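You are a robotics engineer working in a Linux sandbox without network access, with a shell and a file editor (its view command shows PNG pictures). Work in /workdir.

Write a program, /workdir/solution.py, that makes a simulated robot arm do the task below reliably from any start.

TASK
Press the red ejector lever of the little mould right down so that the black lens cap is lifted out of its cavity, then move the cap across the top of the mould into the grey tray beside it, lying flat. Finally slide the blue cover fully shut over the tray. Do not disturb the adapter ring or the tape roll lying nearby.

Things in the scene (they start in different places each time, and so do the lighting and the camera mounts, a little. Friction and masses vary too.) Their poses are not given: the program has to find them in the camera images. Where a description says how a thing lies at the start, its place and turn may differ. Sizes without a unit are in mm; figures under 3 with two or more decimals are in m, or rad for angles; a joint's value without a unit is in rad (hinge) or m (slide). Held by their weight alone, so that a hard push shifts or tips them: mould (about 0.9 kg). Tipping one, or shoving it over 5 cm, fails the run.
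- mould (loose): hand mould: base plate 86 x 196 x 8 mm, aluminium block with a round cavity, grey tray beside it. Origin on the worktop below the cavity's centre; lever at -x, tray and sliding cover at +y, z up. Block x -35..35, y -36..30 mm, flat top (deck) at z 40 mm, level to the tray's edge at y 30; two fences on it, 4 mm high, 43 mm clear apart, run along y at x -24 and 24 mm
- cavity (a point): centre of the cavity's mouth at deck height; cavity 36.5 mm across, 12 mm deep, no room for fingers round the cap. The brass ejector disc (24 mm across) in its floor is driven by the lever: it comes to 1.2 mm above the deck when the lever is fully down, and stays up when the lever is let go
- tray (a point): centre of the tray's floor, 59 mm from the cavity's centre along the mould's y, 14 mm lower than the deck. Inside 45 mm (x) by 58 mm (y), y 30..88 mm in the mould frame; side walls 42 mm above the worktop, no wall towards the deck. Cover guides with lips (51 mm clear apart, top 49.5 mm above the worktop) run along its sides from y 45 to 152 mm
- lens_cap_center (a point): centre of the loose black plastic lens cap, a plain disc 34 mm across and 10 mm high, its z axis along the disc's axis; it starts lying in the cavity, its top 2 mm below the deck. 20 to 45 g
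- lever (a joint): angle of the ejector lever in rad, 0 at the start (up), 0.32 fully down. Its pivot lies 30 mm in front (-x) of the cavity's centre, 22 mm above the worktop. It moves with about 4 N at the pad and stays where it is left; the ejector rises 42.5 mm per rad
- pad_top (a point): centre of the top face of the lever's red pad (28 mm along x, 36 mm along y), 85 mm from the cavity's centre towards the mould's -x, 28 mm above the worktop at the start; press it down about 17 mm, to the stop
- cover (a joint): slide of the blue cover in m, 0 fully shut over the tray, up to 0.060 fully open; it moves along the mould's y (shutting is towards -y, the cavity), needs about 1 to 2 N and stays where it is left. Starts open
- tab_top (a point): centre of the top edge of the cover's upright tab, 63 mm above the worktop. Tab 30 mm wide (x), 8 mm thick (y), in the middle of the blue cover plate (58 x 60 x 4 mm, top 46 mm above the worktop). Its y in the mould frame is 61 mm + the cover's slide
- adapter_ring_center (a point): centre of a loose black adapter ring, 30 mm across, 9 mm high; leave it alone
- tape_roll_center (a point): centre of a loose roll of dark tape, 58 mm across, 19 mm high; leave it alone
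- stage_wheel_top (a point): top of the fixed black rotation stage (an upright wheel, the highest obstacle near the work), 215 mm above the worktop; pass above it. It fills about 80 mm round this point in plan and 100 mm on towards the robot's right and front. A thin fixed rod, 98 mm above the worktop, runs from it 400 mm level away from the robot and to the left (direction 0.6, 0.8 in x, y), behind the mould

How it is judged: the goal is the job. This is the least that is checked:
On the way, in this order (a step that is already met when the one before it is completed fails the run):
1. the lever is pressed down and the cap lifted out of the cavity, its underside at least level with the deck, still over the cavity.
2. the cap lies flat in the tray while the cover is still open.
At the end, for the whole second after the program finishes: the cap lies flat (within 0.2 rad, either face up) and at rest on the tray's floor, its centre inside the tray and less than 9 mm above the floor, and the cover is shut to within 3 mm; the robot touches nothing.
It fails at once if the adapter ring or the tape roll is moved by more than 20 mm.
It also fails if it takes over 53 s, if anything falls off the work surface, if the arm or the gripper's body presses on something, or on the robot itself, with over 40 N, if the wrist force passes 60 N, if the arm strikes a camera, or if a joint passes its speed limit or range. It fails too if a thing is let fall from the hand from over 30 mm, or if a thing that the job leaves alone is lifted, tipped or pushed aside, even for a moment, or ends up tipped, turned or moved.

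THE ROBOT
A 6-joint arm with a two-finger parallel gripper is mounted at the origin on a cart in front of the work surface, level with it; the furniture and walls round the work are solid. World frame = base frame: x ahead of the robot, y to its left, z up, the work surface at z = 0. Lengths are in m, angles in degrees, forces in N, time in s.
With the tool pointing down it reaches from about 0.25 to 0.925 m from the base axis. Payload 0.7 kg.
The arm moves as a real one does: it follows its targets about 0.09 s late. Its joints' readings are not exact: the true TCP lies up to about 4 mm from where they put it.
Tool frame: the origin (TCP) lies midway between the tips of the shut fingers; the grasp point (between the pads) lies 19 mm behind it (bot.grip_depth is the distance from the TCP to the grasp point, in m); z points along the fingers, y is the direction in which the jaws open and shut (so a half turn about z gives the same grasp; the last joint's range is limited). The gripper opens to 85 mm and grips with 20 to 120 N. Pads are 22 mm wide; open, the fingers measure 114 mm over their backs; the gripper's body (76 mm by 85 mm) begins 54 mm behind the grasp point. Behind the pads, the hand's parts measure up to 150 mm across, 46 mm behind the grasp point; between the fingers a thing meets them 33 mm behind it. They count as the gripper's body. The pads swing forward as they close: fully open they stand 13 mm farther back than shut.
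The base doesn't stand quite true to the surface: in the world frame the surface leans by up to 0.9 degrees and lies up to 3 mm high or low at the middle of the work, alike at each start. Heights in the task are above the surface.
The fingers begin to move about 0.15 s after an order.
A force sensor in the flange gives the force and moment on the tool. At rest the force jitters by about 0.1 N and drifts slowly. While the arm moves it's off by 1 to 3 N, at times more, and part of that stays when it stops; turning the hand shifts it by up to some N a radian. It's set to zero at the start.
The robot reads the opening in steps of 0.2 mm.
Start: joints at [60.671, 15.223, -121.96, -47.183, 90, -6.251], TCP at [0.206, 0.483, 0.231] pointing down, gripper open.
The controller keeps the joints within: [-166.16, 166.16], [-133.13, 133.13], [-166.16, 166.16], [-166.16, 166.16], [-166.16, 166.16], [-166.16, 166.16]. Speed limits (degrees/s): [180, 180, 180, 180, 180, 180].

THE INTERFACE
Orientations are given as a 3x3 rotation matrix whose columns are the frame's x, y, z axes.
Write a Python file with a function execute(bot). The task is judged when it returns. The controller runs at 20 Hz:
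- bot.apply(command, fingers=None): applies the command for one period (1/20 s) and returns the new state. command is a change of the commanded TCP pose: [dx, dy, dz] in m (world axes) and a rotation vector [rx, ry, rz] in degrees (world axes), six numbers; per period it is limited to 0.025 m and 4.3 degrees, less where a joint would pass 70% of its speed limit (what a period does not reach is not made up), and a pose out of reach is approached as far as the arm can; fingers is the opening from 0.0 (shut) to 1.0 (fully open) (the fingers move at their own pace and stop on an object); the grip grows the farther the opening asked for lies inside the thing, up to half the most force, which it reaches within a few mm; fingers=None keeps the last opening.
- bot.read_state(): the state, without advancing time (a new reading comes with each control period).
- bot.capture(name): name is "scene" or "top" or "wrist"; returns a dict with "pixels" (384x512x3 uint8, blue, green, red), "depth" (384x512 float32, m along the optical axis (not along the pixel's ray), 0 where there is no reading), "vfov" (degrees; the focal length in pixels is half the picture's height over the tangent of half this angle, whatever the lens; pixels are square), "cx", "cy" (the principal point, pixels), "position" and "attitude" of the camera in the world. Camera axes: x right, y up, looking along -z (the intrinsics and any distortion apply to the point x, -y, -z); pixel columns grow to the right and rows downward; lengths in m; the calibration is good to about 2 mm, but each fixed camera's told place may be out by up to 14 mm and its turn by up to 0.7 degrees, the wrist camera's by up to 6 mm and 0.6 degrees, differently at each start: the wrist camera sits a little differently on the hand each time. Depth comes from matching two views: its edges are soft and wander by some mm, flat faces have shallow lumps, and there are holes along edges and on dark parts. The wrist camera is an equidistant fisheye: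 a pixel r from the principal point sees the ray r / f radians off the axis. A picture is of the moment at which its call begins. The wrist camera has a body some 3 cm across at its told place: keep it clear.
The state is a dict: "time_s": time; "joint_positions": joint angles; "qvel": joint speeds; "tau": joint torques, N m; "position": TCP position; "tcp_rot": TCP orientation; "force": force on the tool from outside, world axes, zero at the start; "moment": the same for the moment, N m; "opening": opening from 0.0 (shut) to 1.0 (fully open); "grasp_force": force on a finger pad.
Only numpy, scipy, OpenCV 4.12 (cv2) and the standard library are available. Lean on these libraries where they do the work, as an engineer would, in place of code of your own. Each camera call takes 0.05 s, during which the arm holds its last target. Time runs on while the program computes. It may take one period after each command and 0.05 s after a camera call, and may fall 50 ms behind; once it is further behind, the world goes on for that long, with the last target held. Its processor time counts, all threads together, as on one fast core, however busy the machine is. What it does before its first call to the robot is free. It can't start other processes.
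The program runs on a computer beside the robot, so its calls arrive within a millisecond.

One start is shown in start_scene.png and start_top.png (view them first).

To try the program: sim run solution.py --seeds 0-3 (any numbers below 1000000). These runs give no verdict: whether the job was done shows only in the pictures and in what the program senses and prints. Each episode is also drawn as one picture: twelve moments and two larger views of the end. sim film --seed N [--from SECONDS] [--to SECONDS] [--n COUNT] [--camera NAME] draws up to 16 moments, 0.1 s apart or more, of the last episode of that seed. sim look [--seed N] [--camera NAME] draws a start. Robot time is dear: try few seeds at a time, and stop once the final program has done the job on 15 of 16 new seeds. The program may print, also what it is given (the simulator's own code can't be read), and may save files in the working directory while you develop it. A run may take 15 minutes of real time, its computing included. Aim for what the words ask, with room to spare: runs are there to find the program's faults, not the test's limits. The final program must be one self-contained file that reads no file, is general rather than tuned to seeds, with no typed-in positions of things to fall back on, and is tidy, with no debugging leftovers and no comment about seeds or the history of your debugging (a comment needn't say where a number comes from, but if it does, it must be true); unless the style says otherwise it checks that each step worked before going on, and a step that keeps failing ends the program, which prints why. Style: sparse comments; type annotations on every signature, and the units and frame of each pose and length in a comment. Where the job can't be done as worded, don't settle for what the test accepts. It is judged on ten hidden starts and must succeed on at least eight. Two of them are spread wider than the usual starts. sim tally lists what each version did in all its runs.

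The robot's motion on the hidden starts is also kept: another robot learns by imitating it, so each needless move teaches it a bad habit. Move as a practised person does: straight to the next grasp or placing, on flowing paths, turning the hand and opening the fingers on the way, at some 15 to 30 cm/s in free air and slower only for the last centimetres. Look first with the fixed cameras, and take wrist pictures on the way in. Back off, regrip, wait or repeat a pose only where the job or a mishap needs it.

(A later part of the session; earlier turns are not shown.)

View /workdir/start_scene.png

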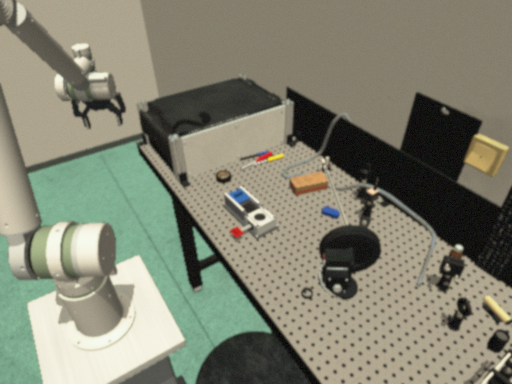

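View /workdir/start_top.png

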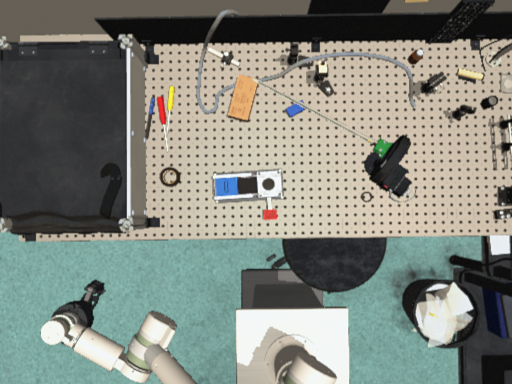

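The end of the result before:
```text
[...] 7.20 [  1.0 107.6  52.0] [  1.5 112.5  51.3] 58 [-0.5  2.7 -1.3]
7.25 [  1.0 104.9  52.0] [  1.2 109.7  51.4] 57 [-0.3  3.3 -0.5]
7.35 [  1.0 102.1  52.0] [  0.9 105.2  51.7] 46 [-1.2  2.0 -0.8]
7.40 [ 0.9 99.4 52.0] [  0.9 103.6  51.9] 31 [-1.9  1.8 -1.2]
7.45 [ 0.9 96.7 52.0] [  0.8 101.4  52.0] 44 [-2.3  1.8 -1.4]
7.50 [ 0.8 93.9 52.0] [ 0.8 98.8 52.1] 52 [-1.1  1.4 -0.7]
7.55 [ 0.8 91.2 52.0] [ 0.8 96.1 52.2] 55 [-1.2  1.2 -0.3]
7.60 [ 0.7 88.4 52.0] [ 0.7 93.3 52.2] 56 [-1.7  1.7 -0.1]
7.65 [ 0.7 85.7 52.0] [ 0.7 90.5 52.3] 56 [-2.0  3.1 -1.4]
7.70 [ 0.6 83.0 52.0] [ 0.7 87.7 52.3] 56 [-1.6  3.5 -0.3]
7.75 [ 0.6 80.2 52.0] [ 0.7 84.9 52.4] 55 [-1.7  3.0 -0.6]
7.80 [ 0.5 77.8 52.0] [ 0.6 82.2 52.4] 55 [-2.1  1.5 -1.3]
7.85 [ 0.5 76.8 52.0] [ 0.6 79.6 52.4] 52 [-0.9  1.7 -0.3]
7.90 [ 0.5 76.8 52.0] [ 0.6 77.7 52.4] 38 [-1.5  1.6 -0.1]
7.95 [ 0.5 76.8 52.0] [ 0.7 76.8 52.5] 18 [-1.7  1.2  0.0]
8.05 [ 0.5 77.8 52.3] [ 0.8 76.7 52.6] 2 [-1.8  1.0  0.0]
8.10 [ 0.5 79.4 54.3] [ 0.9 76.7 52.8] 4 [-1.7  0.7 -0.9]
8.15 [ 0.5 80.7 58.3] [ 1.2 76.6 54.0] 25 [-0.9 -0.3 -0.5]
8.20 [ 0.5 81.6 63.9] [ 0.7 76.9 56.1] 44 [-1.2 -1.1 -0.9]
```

```bash
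cd /workdir; sim run solution.py --seeds 200-207 | grep -v drawn
```

```text
seed 200: ran (9.9 s)
  peaks (forces smoothed over 0.04 s; joint_speed as a share of its limit): {'wrist_N': 8.99, 'joint_speed': 0.27}
  printed:
    Done: the cap lies flat in the tray and the cover is shut (seen +0.1 mm).
seed 201: ran (9.8 s)
  peaks (forces smoothed over 0.04 s; joint_speed as a share of its limit): {'wrist_N': 8.7, 'joint_speed': 0.27}
  printed:
    Done: the cap lies flat in the tray and the cover is shut (seen +0.2 mm).
seed 202: ran (10.2 s)
  peaks (forces smoothed over 0.04 s; joint_speed as a share of its limit): {'wrist_N': 8.83, 'joint_speed': 0.33}
  printed:
    Done: the cap lies flat in the tray and the cover is shut (seen +0.0 mm).
seed 203: ran (9.4 s)
  peaks (forces smoothed over 0.04 s; joint_speed as a share of its limit): {'wrist_N': 8.83, 'joint_speed': 0.22}
  printed:
    Done: the cap lies flat in the tray and the cover is shut (seen -0.4 mm).
seed 204: ran (9.5 s)
  peaks (forces smoothed over 0.04 s; joint_speed as a share of its limit): {'wrist_N': 8.84, 'joint_speed': 0.25}
  printed:
    Done: the cap lies flat in the tray and the cover is shut (seen +0.3 mm).
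seed 205: ran (9.6 s)
  peaks (forces smoothed over 0.04 s; joint_speed as a share of its limit): {'wrist_N': 8.9, 'joint_speed': 0.26}
  printed:
    Done: the cap lies flat in the tray and the cover is shut (seen +0.2 mm).
seed 206: ran (9.9 s)
  peaks (forces smoothed over 0.04 s; joint_speed as a share of its limit): {'wrist_N': 9.13, 'joint_speed': 0.23}
  printed:
    Done: the cap lies flat in the tray and the cover is shut (seen +0.5 mm).
seed 207: ran (9.75 s)
  peaks (forces smoothed over 0.04 s; joint_speed as a share of its limit): {'wrist_N': 9.67, 'joint_speed': 0.3}
  printed:
    Done: the cap lies flat in the tray and the cover is shut (seen -0.2 mm).
8 run
```

```bash
cd /workdir; sim run solution.py --seeds 208-215 | grep -v drawn; sim tally; python3 - <<'E'
import cv2,glob,numpy as np
ims=[]
for s in range(200,216):
    f=sorted(glob.glob(f'pics/film_*_{s}.png'))[-1]; im=cv2.imread(f)[800:1040,100:560].copy(); cv2.putText(im,str(s),(5,20),0,.7,(0,255,255),2); ims.append(im)
cv2.imwrite('a.png',np.vstack([np.hstack(ims[i:i+4]) for i in range(0,16,4)]))
E
```

View /workdir/a.png

```text
seed 208: stopped at 5.60 s: the arm or the gripper's body pressed on something with over 40 N (gripper body on enclosure_c0) (5.6 s)
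  peaks (forces smoothed over 0.04 s; joint_speed as a share of its limit): {'wrist_N': 48.35, 'joint_speed': 0.28}
seed 209: ran (9.65 s)
  peaks (forces smoothed over 0.04 s; joint_speed as a share of its limit): {'wrist_N': 9.19, 'joint_speed': 0.22}
  printed:
    Done: the cap lies flat in the tray and the cover is shut (seen -0.1 mm).
seed 210: ran (9.9 s)
  peaks (forces smoothed over 0.04 s; joint_speed as a share of its limit): {'wrist_N': 9.01, 'joint_speed': 0.25}
  printed:
    Done: the cap lies flat in the tray and the cover is shut (seen -0.1 mm).
seed 211: ran (10.35 s)
  peaks (forces smoothed over 0.04 s; joint_speed as a share of its limit): {'wrist_N': 8.82, 'joint_speed': 0.26}
  printed:
    Done: the cap lies flat in the tray and the cover is shut (seen -0.1 mm).
seed 212: ran (9.85 s)
  peaks (forces smoothed over 0.04 s; joint_speed as a share of its limit): {'wrist_N': 9.02, 'joint_speed': 0.37}
  printed:
    Done: the cap lies flat in the tray and the cover is shut (seen +0.4 mm).
seed 213: ran (9.75 s)
  peaks (forces smoothed over 0.04 s; joint_speed as a share of its limit): {'wrist_N': 8.52, 'joint_speed': 0.24}
  printed:
    Done: the cap lies flat in the tray and the cover is shut (seen +0.1 mm).
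seed 214: ran (9.45 s)
  peaks (forces smoothed over 0.04 s; joint_speed as a share of its limit): {'wrist_N': 8.35, 'joint_speed': 0.3}
  printed:
    Done: the cap lies flat in the tray and the cover is shut (seen +0.4 mm).
seed 215: stopped at 5.58 s: the force at the wrist passed 60 N (5.58 s)
  peaks (forces smoothed over 0.04 s; joint_speed as a share of its limit): {'wrist_N': 78.95, 'joint_speed': 0.25}
8 run
version 1, grab.py: 6 runs, on seeds 0-5; peak wrist force 0 N, highest fall 0 mm, largest shift of a thing to be left alone 0 mm
version 2, explore.py: 3 runs, on seeds 1-3; peak wrist force 2 N, highest fall 0 mm, largest shift of a thing to be left alone 0 mm
version 3, harness.py: 4 runs, on seeds 0-1,107; peak wrist force 14 N, highest fall 2 mm, largest shift of a thing to be left alone 0 mm
version 4, exp2.py: 2 runs, on seeds 1-2; peak wrist force 9 N, highest fall 2 mm, largest shift of a thing to be left alone 0 mm
version 5, exp3.py: 6 runs, on seeds 3-8; peak wrist force 9 N, highest fall 2 mm, largest shift of a thing to be left alone 0 mm
version 6, exp4.py: 1 runs, on seeds 9; peak wrist force 9 N, highest fall 2 mm, largest shift of a thing to be left alone 0 mm
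version 7, exp4.py: 1 runs, on seeds 10; peak wrist force 9 N, highest fall 1 mm, largest shift of a thing to be left alone 0 mm
version 8, solution.py: 8 runs, on seeds 100-107; peak wrist force 27 N, highest fall 2 mm, largest shift of a thing to be left alone 0 mm
version 9, solution.py as it stands: 16 runs, on seeds 200-215; peak wrist force 79 N, highest fall 2 mm, largest shift of a thing to be left alone 0 mm
```

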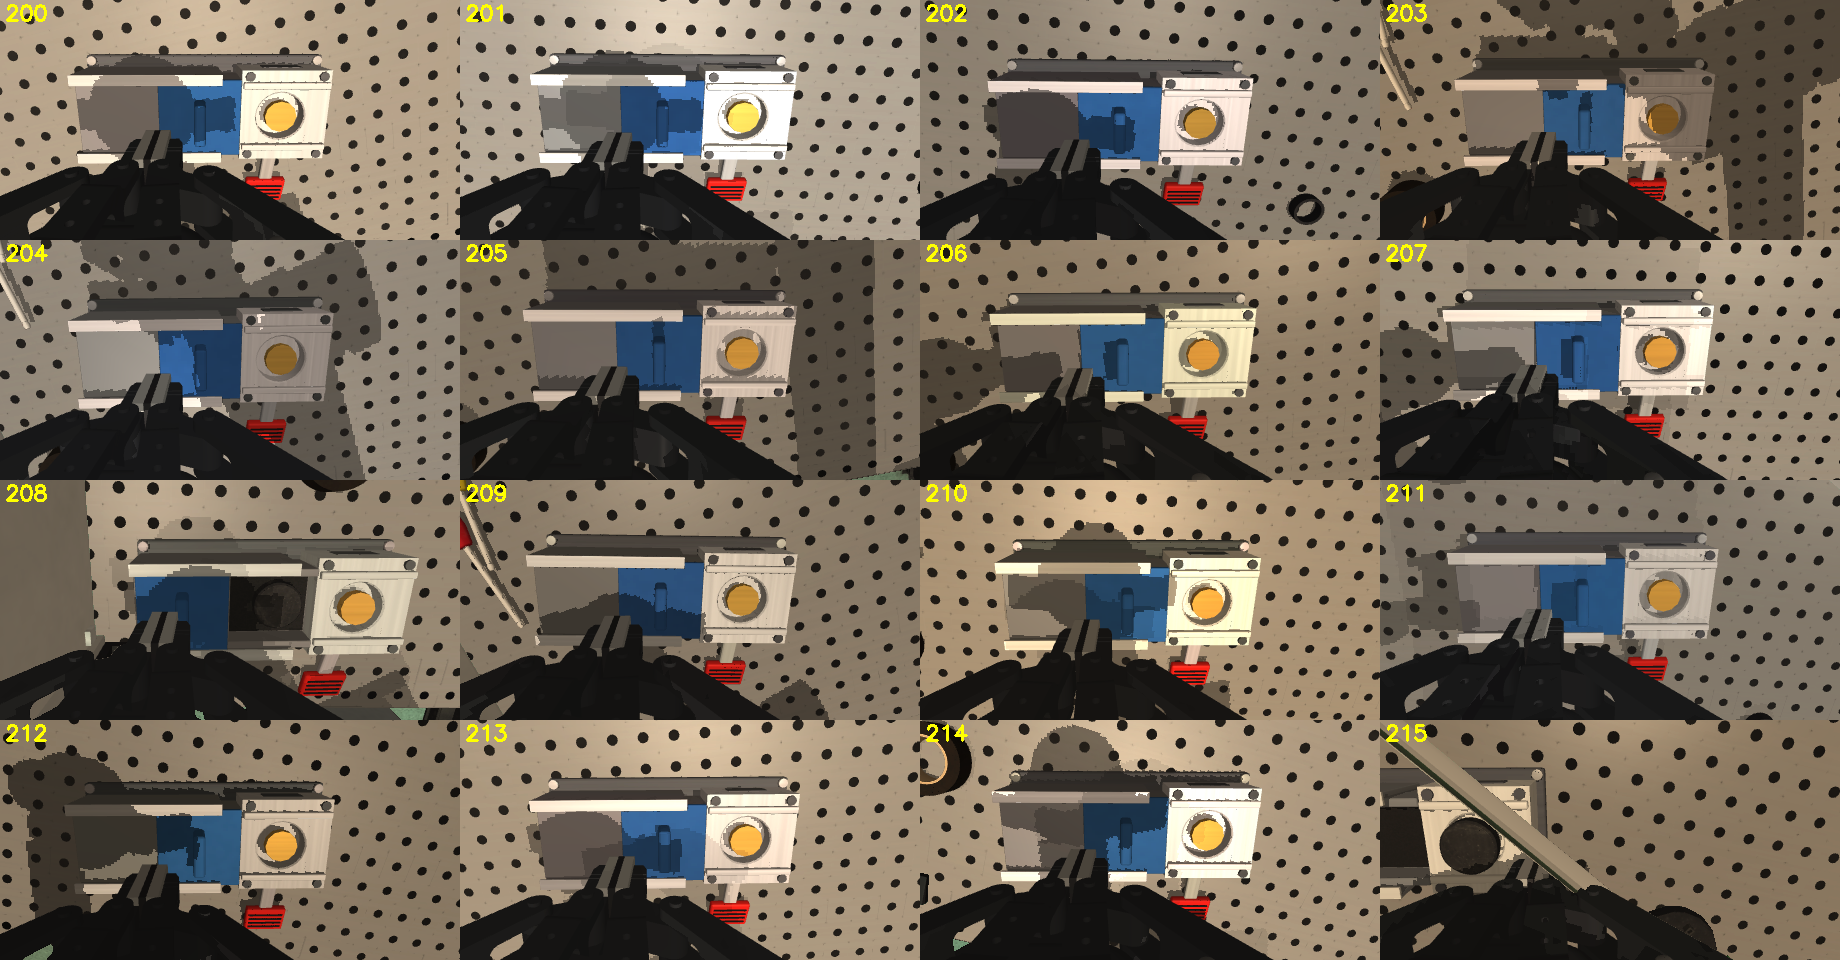

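```bash
cd /workdir; python3 - <<'E'
import cv2,glob,numpy as np
ims=[cv2.imread(sorted(glob.glob(f'pics/film_*_{s}.png'))[-1])[450:] for s in(208,215)]
cv2.imwrite('a.png',np.vstack(ims))
ims=[]
for f in sorted(glob.glob('pics/film_*.png')):
    s=f[:-4].split('_')[-1]
    if int(s)>=100: im=cv2.imread(f)[760:980,740:1110].copy(); cv2.putText(im,s,(5,20),0,.7,(0,255,255),2); ims.append(im)
ims=(ims+[ims[0]*0]*5)[:30]
cv2.imwrite('b.png',np.vstack([np.hstack(ims[i:i+5]) for i in range(0,30,5)]))
E
sim look --seed 215 --camera top; sim look --seed 208 --camera top
```

View /workdir/a.png

View /workdir/b.png

```text
picture: /workdir/pics/look_1.png
picture: /workdir/pics/look_2.png
```

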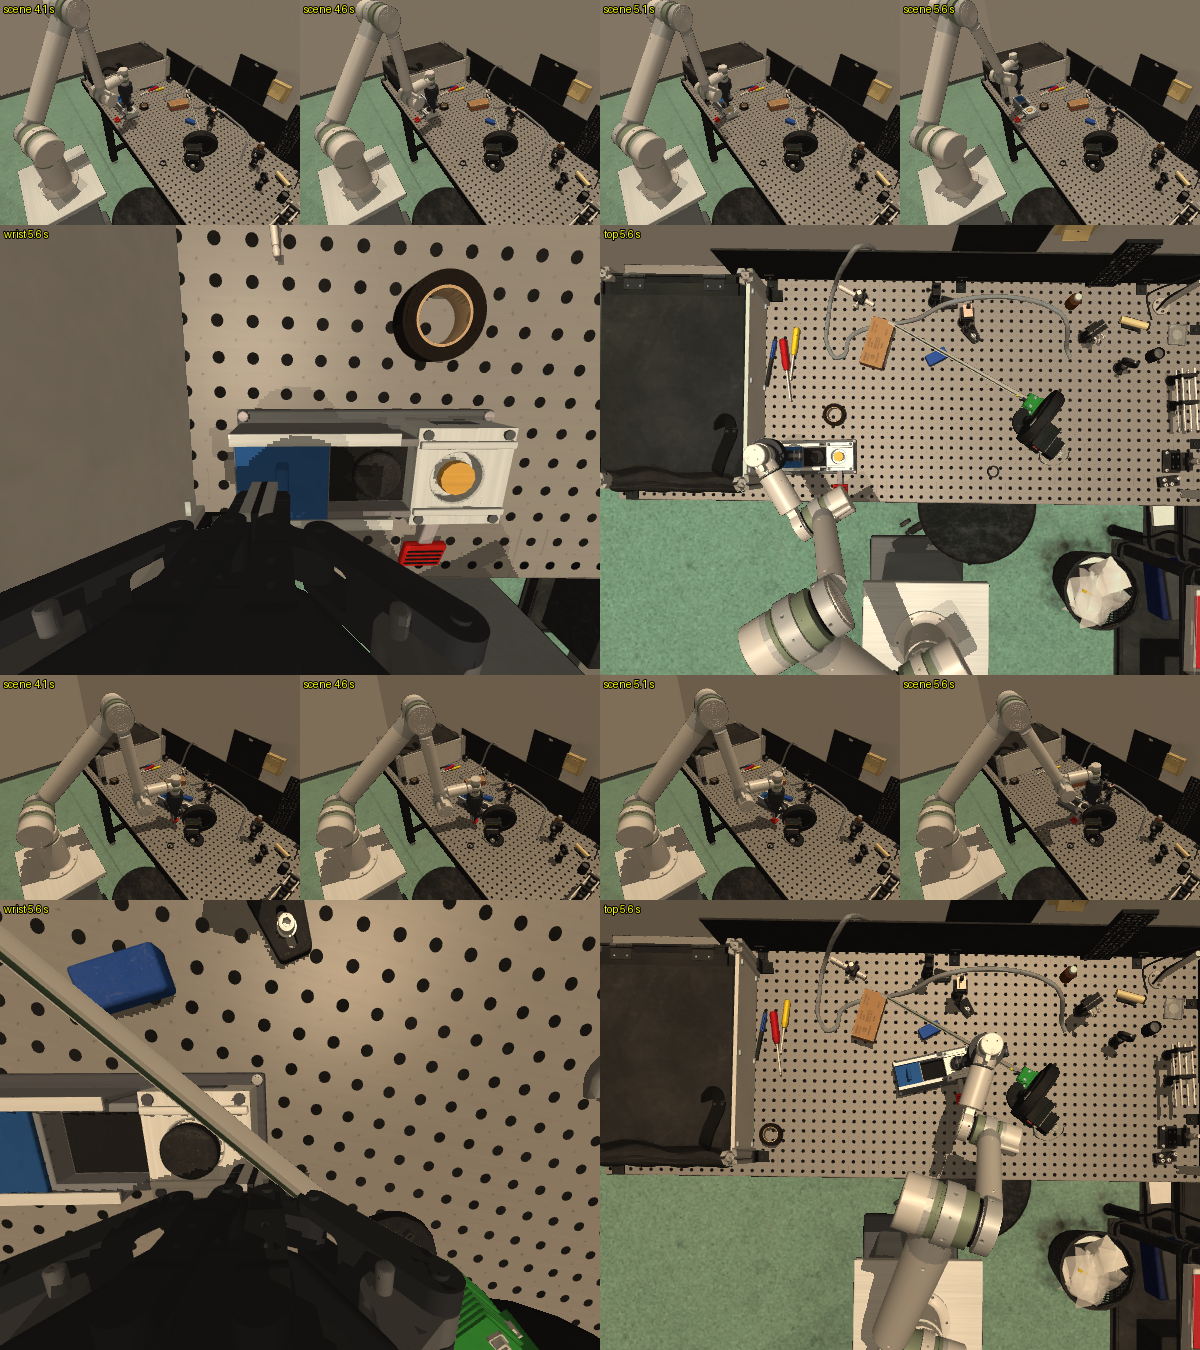

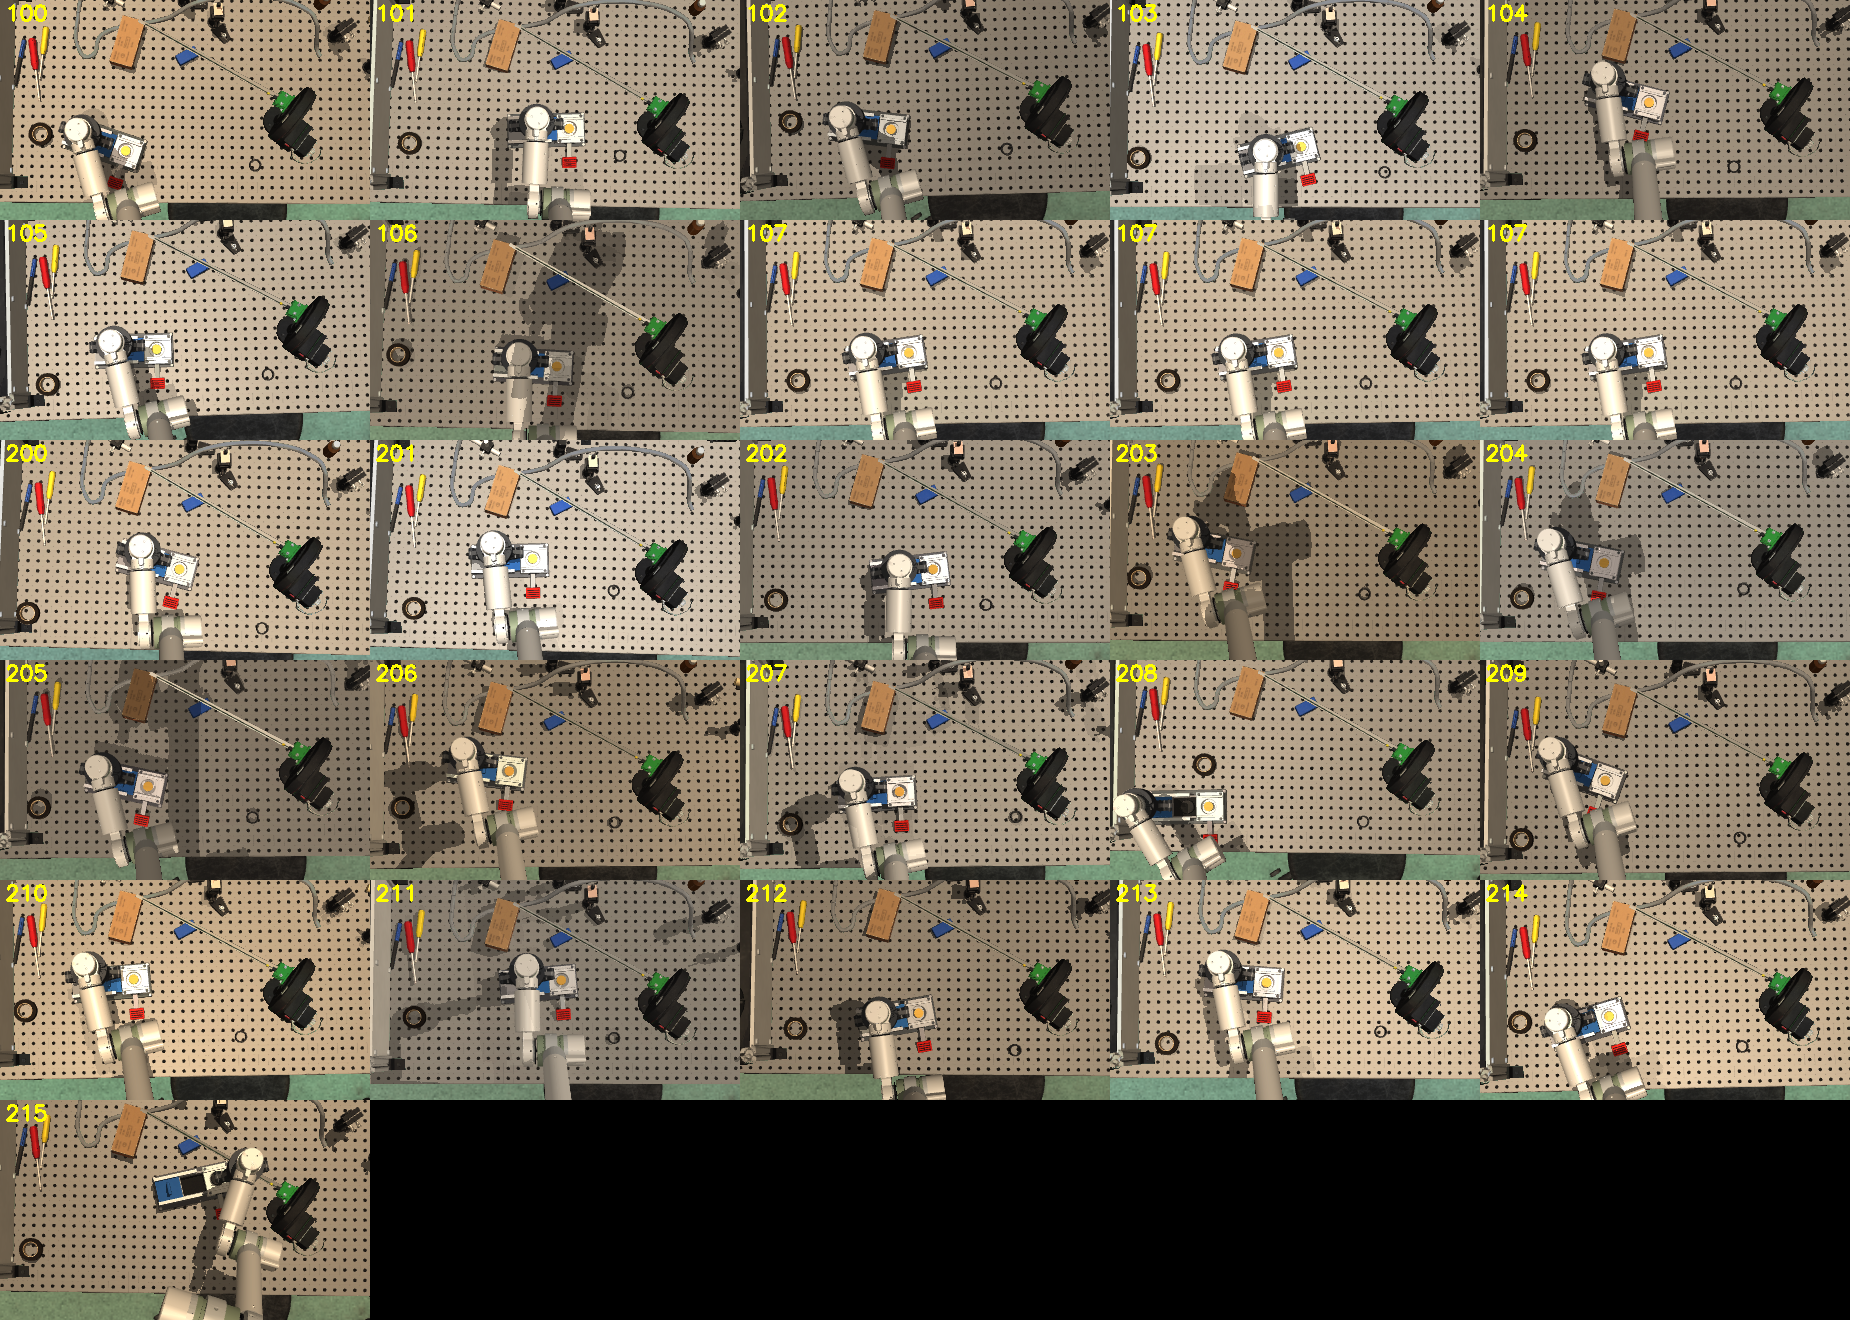

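```bash
cd /workdir; mkdir -p looks; time (for s in $(seq 300 399); do f=$(sim look --seed $s --camera top | awk '{print $2}'); mv $f looks/$s.png; done); cp pics/look_1.png looks/215.png; cp pics/look_2.png looks/208.png; python3 - <<'E'
import cv2,glob,pickle,numpy as np,solution as S
c=pickle.load(open('data/g0.pkl','rb'))['top']
out=[]
for f in sorted(glob.glob('looks/*.png')):
    im=cv2.imread(f); im=cv2.resize(im,(512,384),interpolation=cv2.INTER_AREA)
    v=S.View(dict(c,pixels=im),False); m=S.find_mould(v)
    if m is None: print(f,'none'); continue
    out.append((f,*m.origin[:2],np.degrees(m.yaw),S.likeness(v,m)))
for o in sorted(out,key=lambda o:o[2]): print(o[0][6:9],*np.round(o[1:],3),end=' | ')
E
```

```text
215 0.64 -0.077 11.874 2.754 | 301 0.522 -0.061 18.133 2.747 | 393 0.605 -0.058 -17.441 2.727 | 309 0.587 -0.043 1.371 2.744 | 351 0.543 -0.041 -0.099 2.63 | 394 0.498 -0.03 6.012 2.755 | 382 0.529 -0.024 12.044 2.707 | 303 0.493 -0.023 -11.94 2.742 | 345 0.557 -0.021 -14.175 2.798 | 306 0.523 -0.015 10.732 2.681 | 353 0.559 -0.015 8.218 2.778 | 329 0.547 -0.015 17.964 2.644 | 311 0.5 -0.015 4.192 2.694 | 300 0.521 -0.012 -11.905 2.646 | 327 0.483 -0.008 -16.26 2.773 | 350 0.577 -0.007 3.865 2.737 | 387 0.581 -0.005 11.06 2.757 | 325 0.594 -0.004 4.784 2.701 | 362 0.537 0.009 -17.752 2.753 | 337 0.61 0.01 16.448 2.67 | 355 0.604 0.013 -2.857 2.676 | 372 0.562 0.016 -18.705 2.724 | 364 0.585 0.025 -16.816 2.748 | 368 0.545 0.03 -2.43 2.729 | 383 0.496 0.03 8.806 2.748 | 308 0.533 0.036 -3.666 2.748 | 371 0.519 0.038 -18.661 2.754 | 317 0.548 0.044 10.288 2.597 | 316 0.582 0.048 -0.565 2.766 | 321 0.56 0.049 6.491 2.74 | 346 0.527 0.049 -16.461 2.683 | 357 0.507 0.052 20.286 2.664 | 312 0.559 0.053 -21.263 2.738 | 342 0.541 0.054 -14.671 2.758 | 374 0.495 0.054 17.886 2.745 | 398 0.474 0.059 -0.102 2.639 | 307 0.549 0.061 15.204 2.683 | 320 0.513 0.062 4.126 2.729 | 399 0.502 0.064 -1.845 2.755 | 315 0.525 0.066 8.072 2.695 | 313 0.519 0.069 -6.213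 2.744 | 331 0.524 0.072 -11.593 2.751 | 366 0.607 0.074 -0.166 2.761 | 334 0.538 0.075 -6.932 2.648 | 343 0.508 0.075 -19.124 2.742 | 302 0.605 0.078 -0.813 2.722 | 339 0.582 0.08 12.244 2.659 | 392 0.526 0.083 -13.978 2.747 | 370 0.535 0.088 5.549 2.696 | 369 0.555 0.089 -13.913 2.626 | 341 0.592 0.091 15.533 2.653 | 358 0.494 0.091 6.29 2.622 | 360 0.49 0.094 5.51 2.637 | 363 0.553 0.095 -14.954 2.761 | 396 0.468 0.096 -15.367 2.765 | 333 0.594 0.096 11.07 2.505 | 336 0.523 0.097 -21.135 2.728 | 332 0.529 0.1 3.493 2.66 | 335 0.528 0.101 -8.425 2.741 | 378 0.56 0.101 -19.783 2.712 | 348 0.551 0.101 2.816 2.751 | 384 0.518 0.103 11.733 2.697 | 349 0.574 0.104 -10.864 2.757 | 380 0.502 0.104 16.596 2.676 | 305 0.492 0.106 -0.787 2.741 | 397 0.487 0.107 -7.726 2.745 | 326 0.544 0.111 17.43 2.753 | 314 0.574 0.112 -0.291 2.664 | 328 0.594 0.115 5.14 2.754 | 356 0.567 0.116 -10.563 2.765 | 367 0.573 0.117 -0.073 2.66 | 344 0.51 0.118 -5.511 2.756 | 354 0.489 0.118 16.729 2.576 | 352 0.602 0.124 6.868 2.663 | 347 0.562 0.125 -12.506 2.763 | 375 0.554 0.129 -10.414 2.778 | 318 0.559 0.129 -17.807 2.556 | 379 0.574 0.133 -3.632 2.651 | 376 0.573 0.137 -17.53 2.51 | 391 0.497 0.137 10.426 2.793 | 365 0.522 0.138 -13.1 2.742 | 377 0.534 0.14 -11.181 2.768 | 386 0.482 0.141 4.828 2.75 | 389 0.565 0.149 6.234 2.746 | 390 0.508 0.149 -1.703 2.777 | 304 0.565 0.15 3.22 2.658 | 322 0.472 0.15 -12.033 2.574 | 340 0.554 0.156 4.676 2.628 | 361 0.53 0.157 -14.342 2.726 | 373 0.512 0.164 -17.291 2.634 | 395 0.567 0.168 -1.447 2.764 | 323 0.547 0.174 7.058 2.757 | 388 0.588 0.175 -11.253 2.686 | 359 0.554 0.175 18.457 2.768 | 330 0.46 0.185 -10.778 2.752 | 385 0.509 0.194 11.491 2.765 | 310 0.503 0.195 8.408 2.761 | 381 0.487 0.198 2.575 2.741 | 338 0.496 0.204 1.928 2.717 | 324 0.488 0.209 -5.93 2.709 | 208 0.481 0.217 1.601 2.737 | 319 0.461 0.222 -9.901 2.755 | 

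real	10m6.489s
user	0m5.504s
sys	0m2.206s
```

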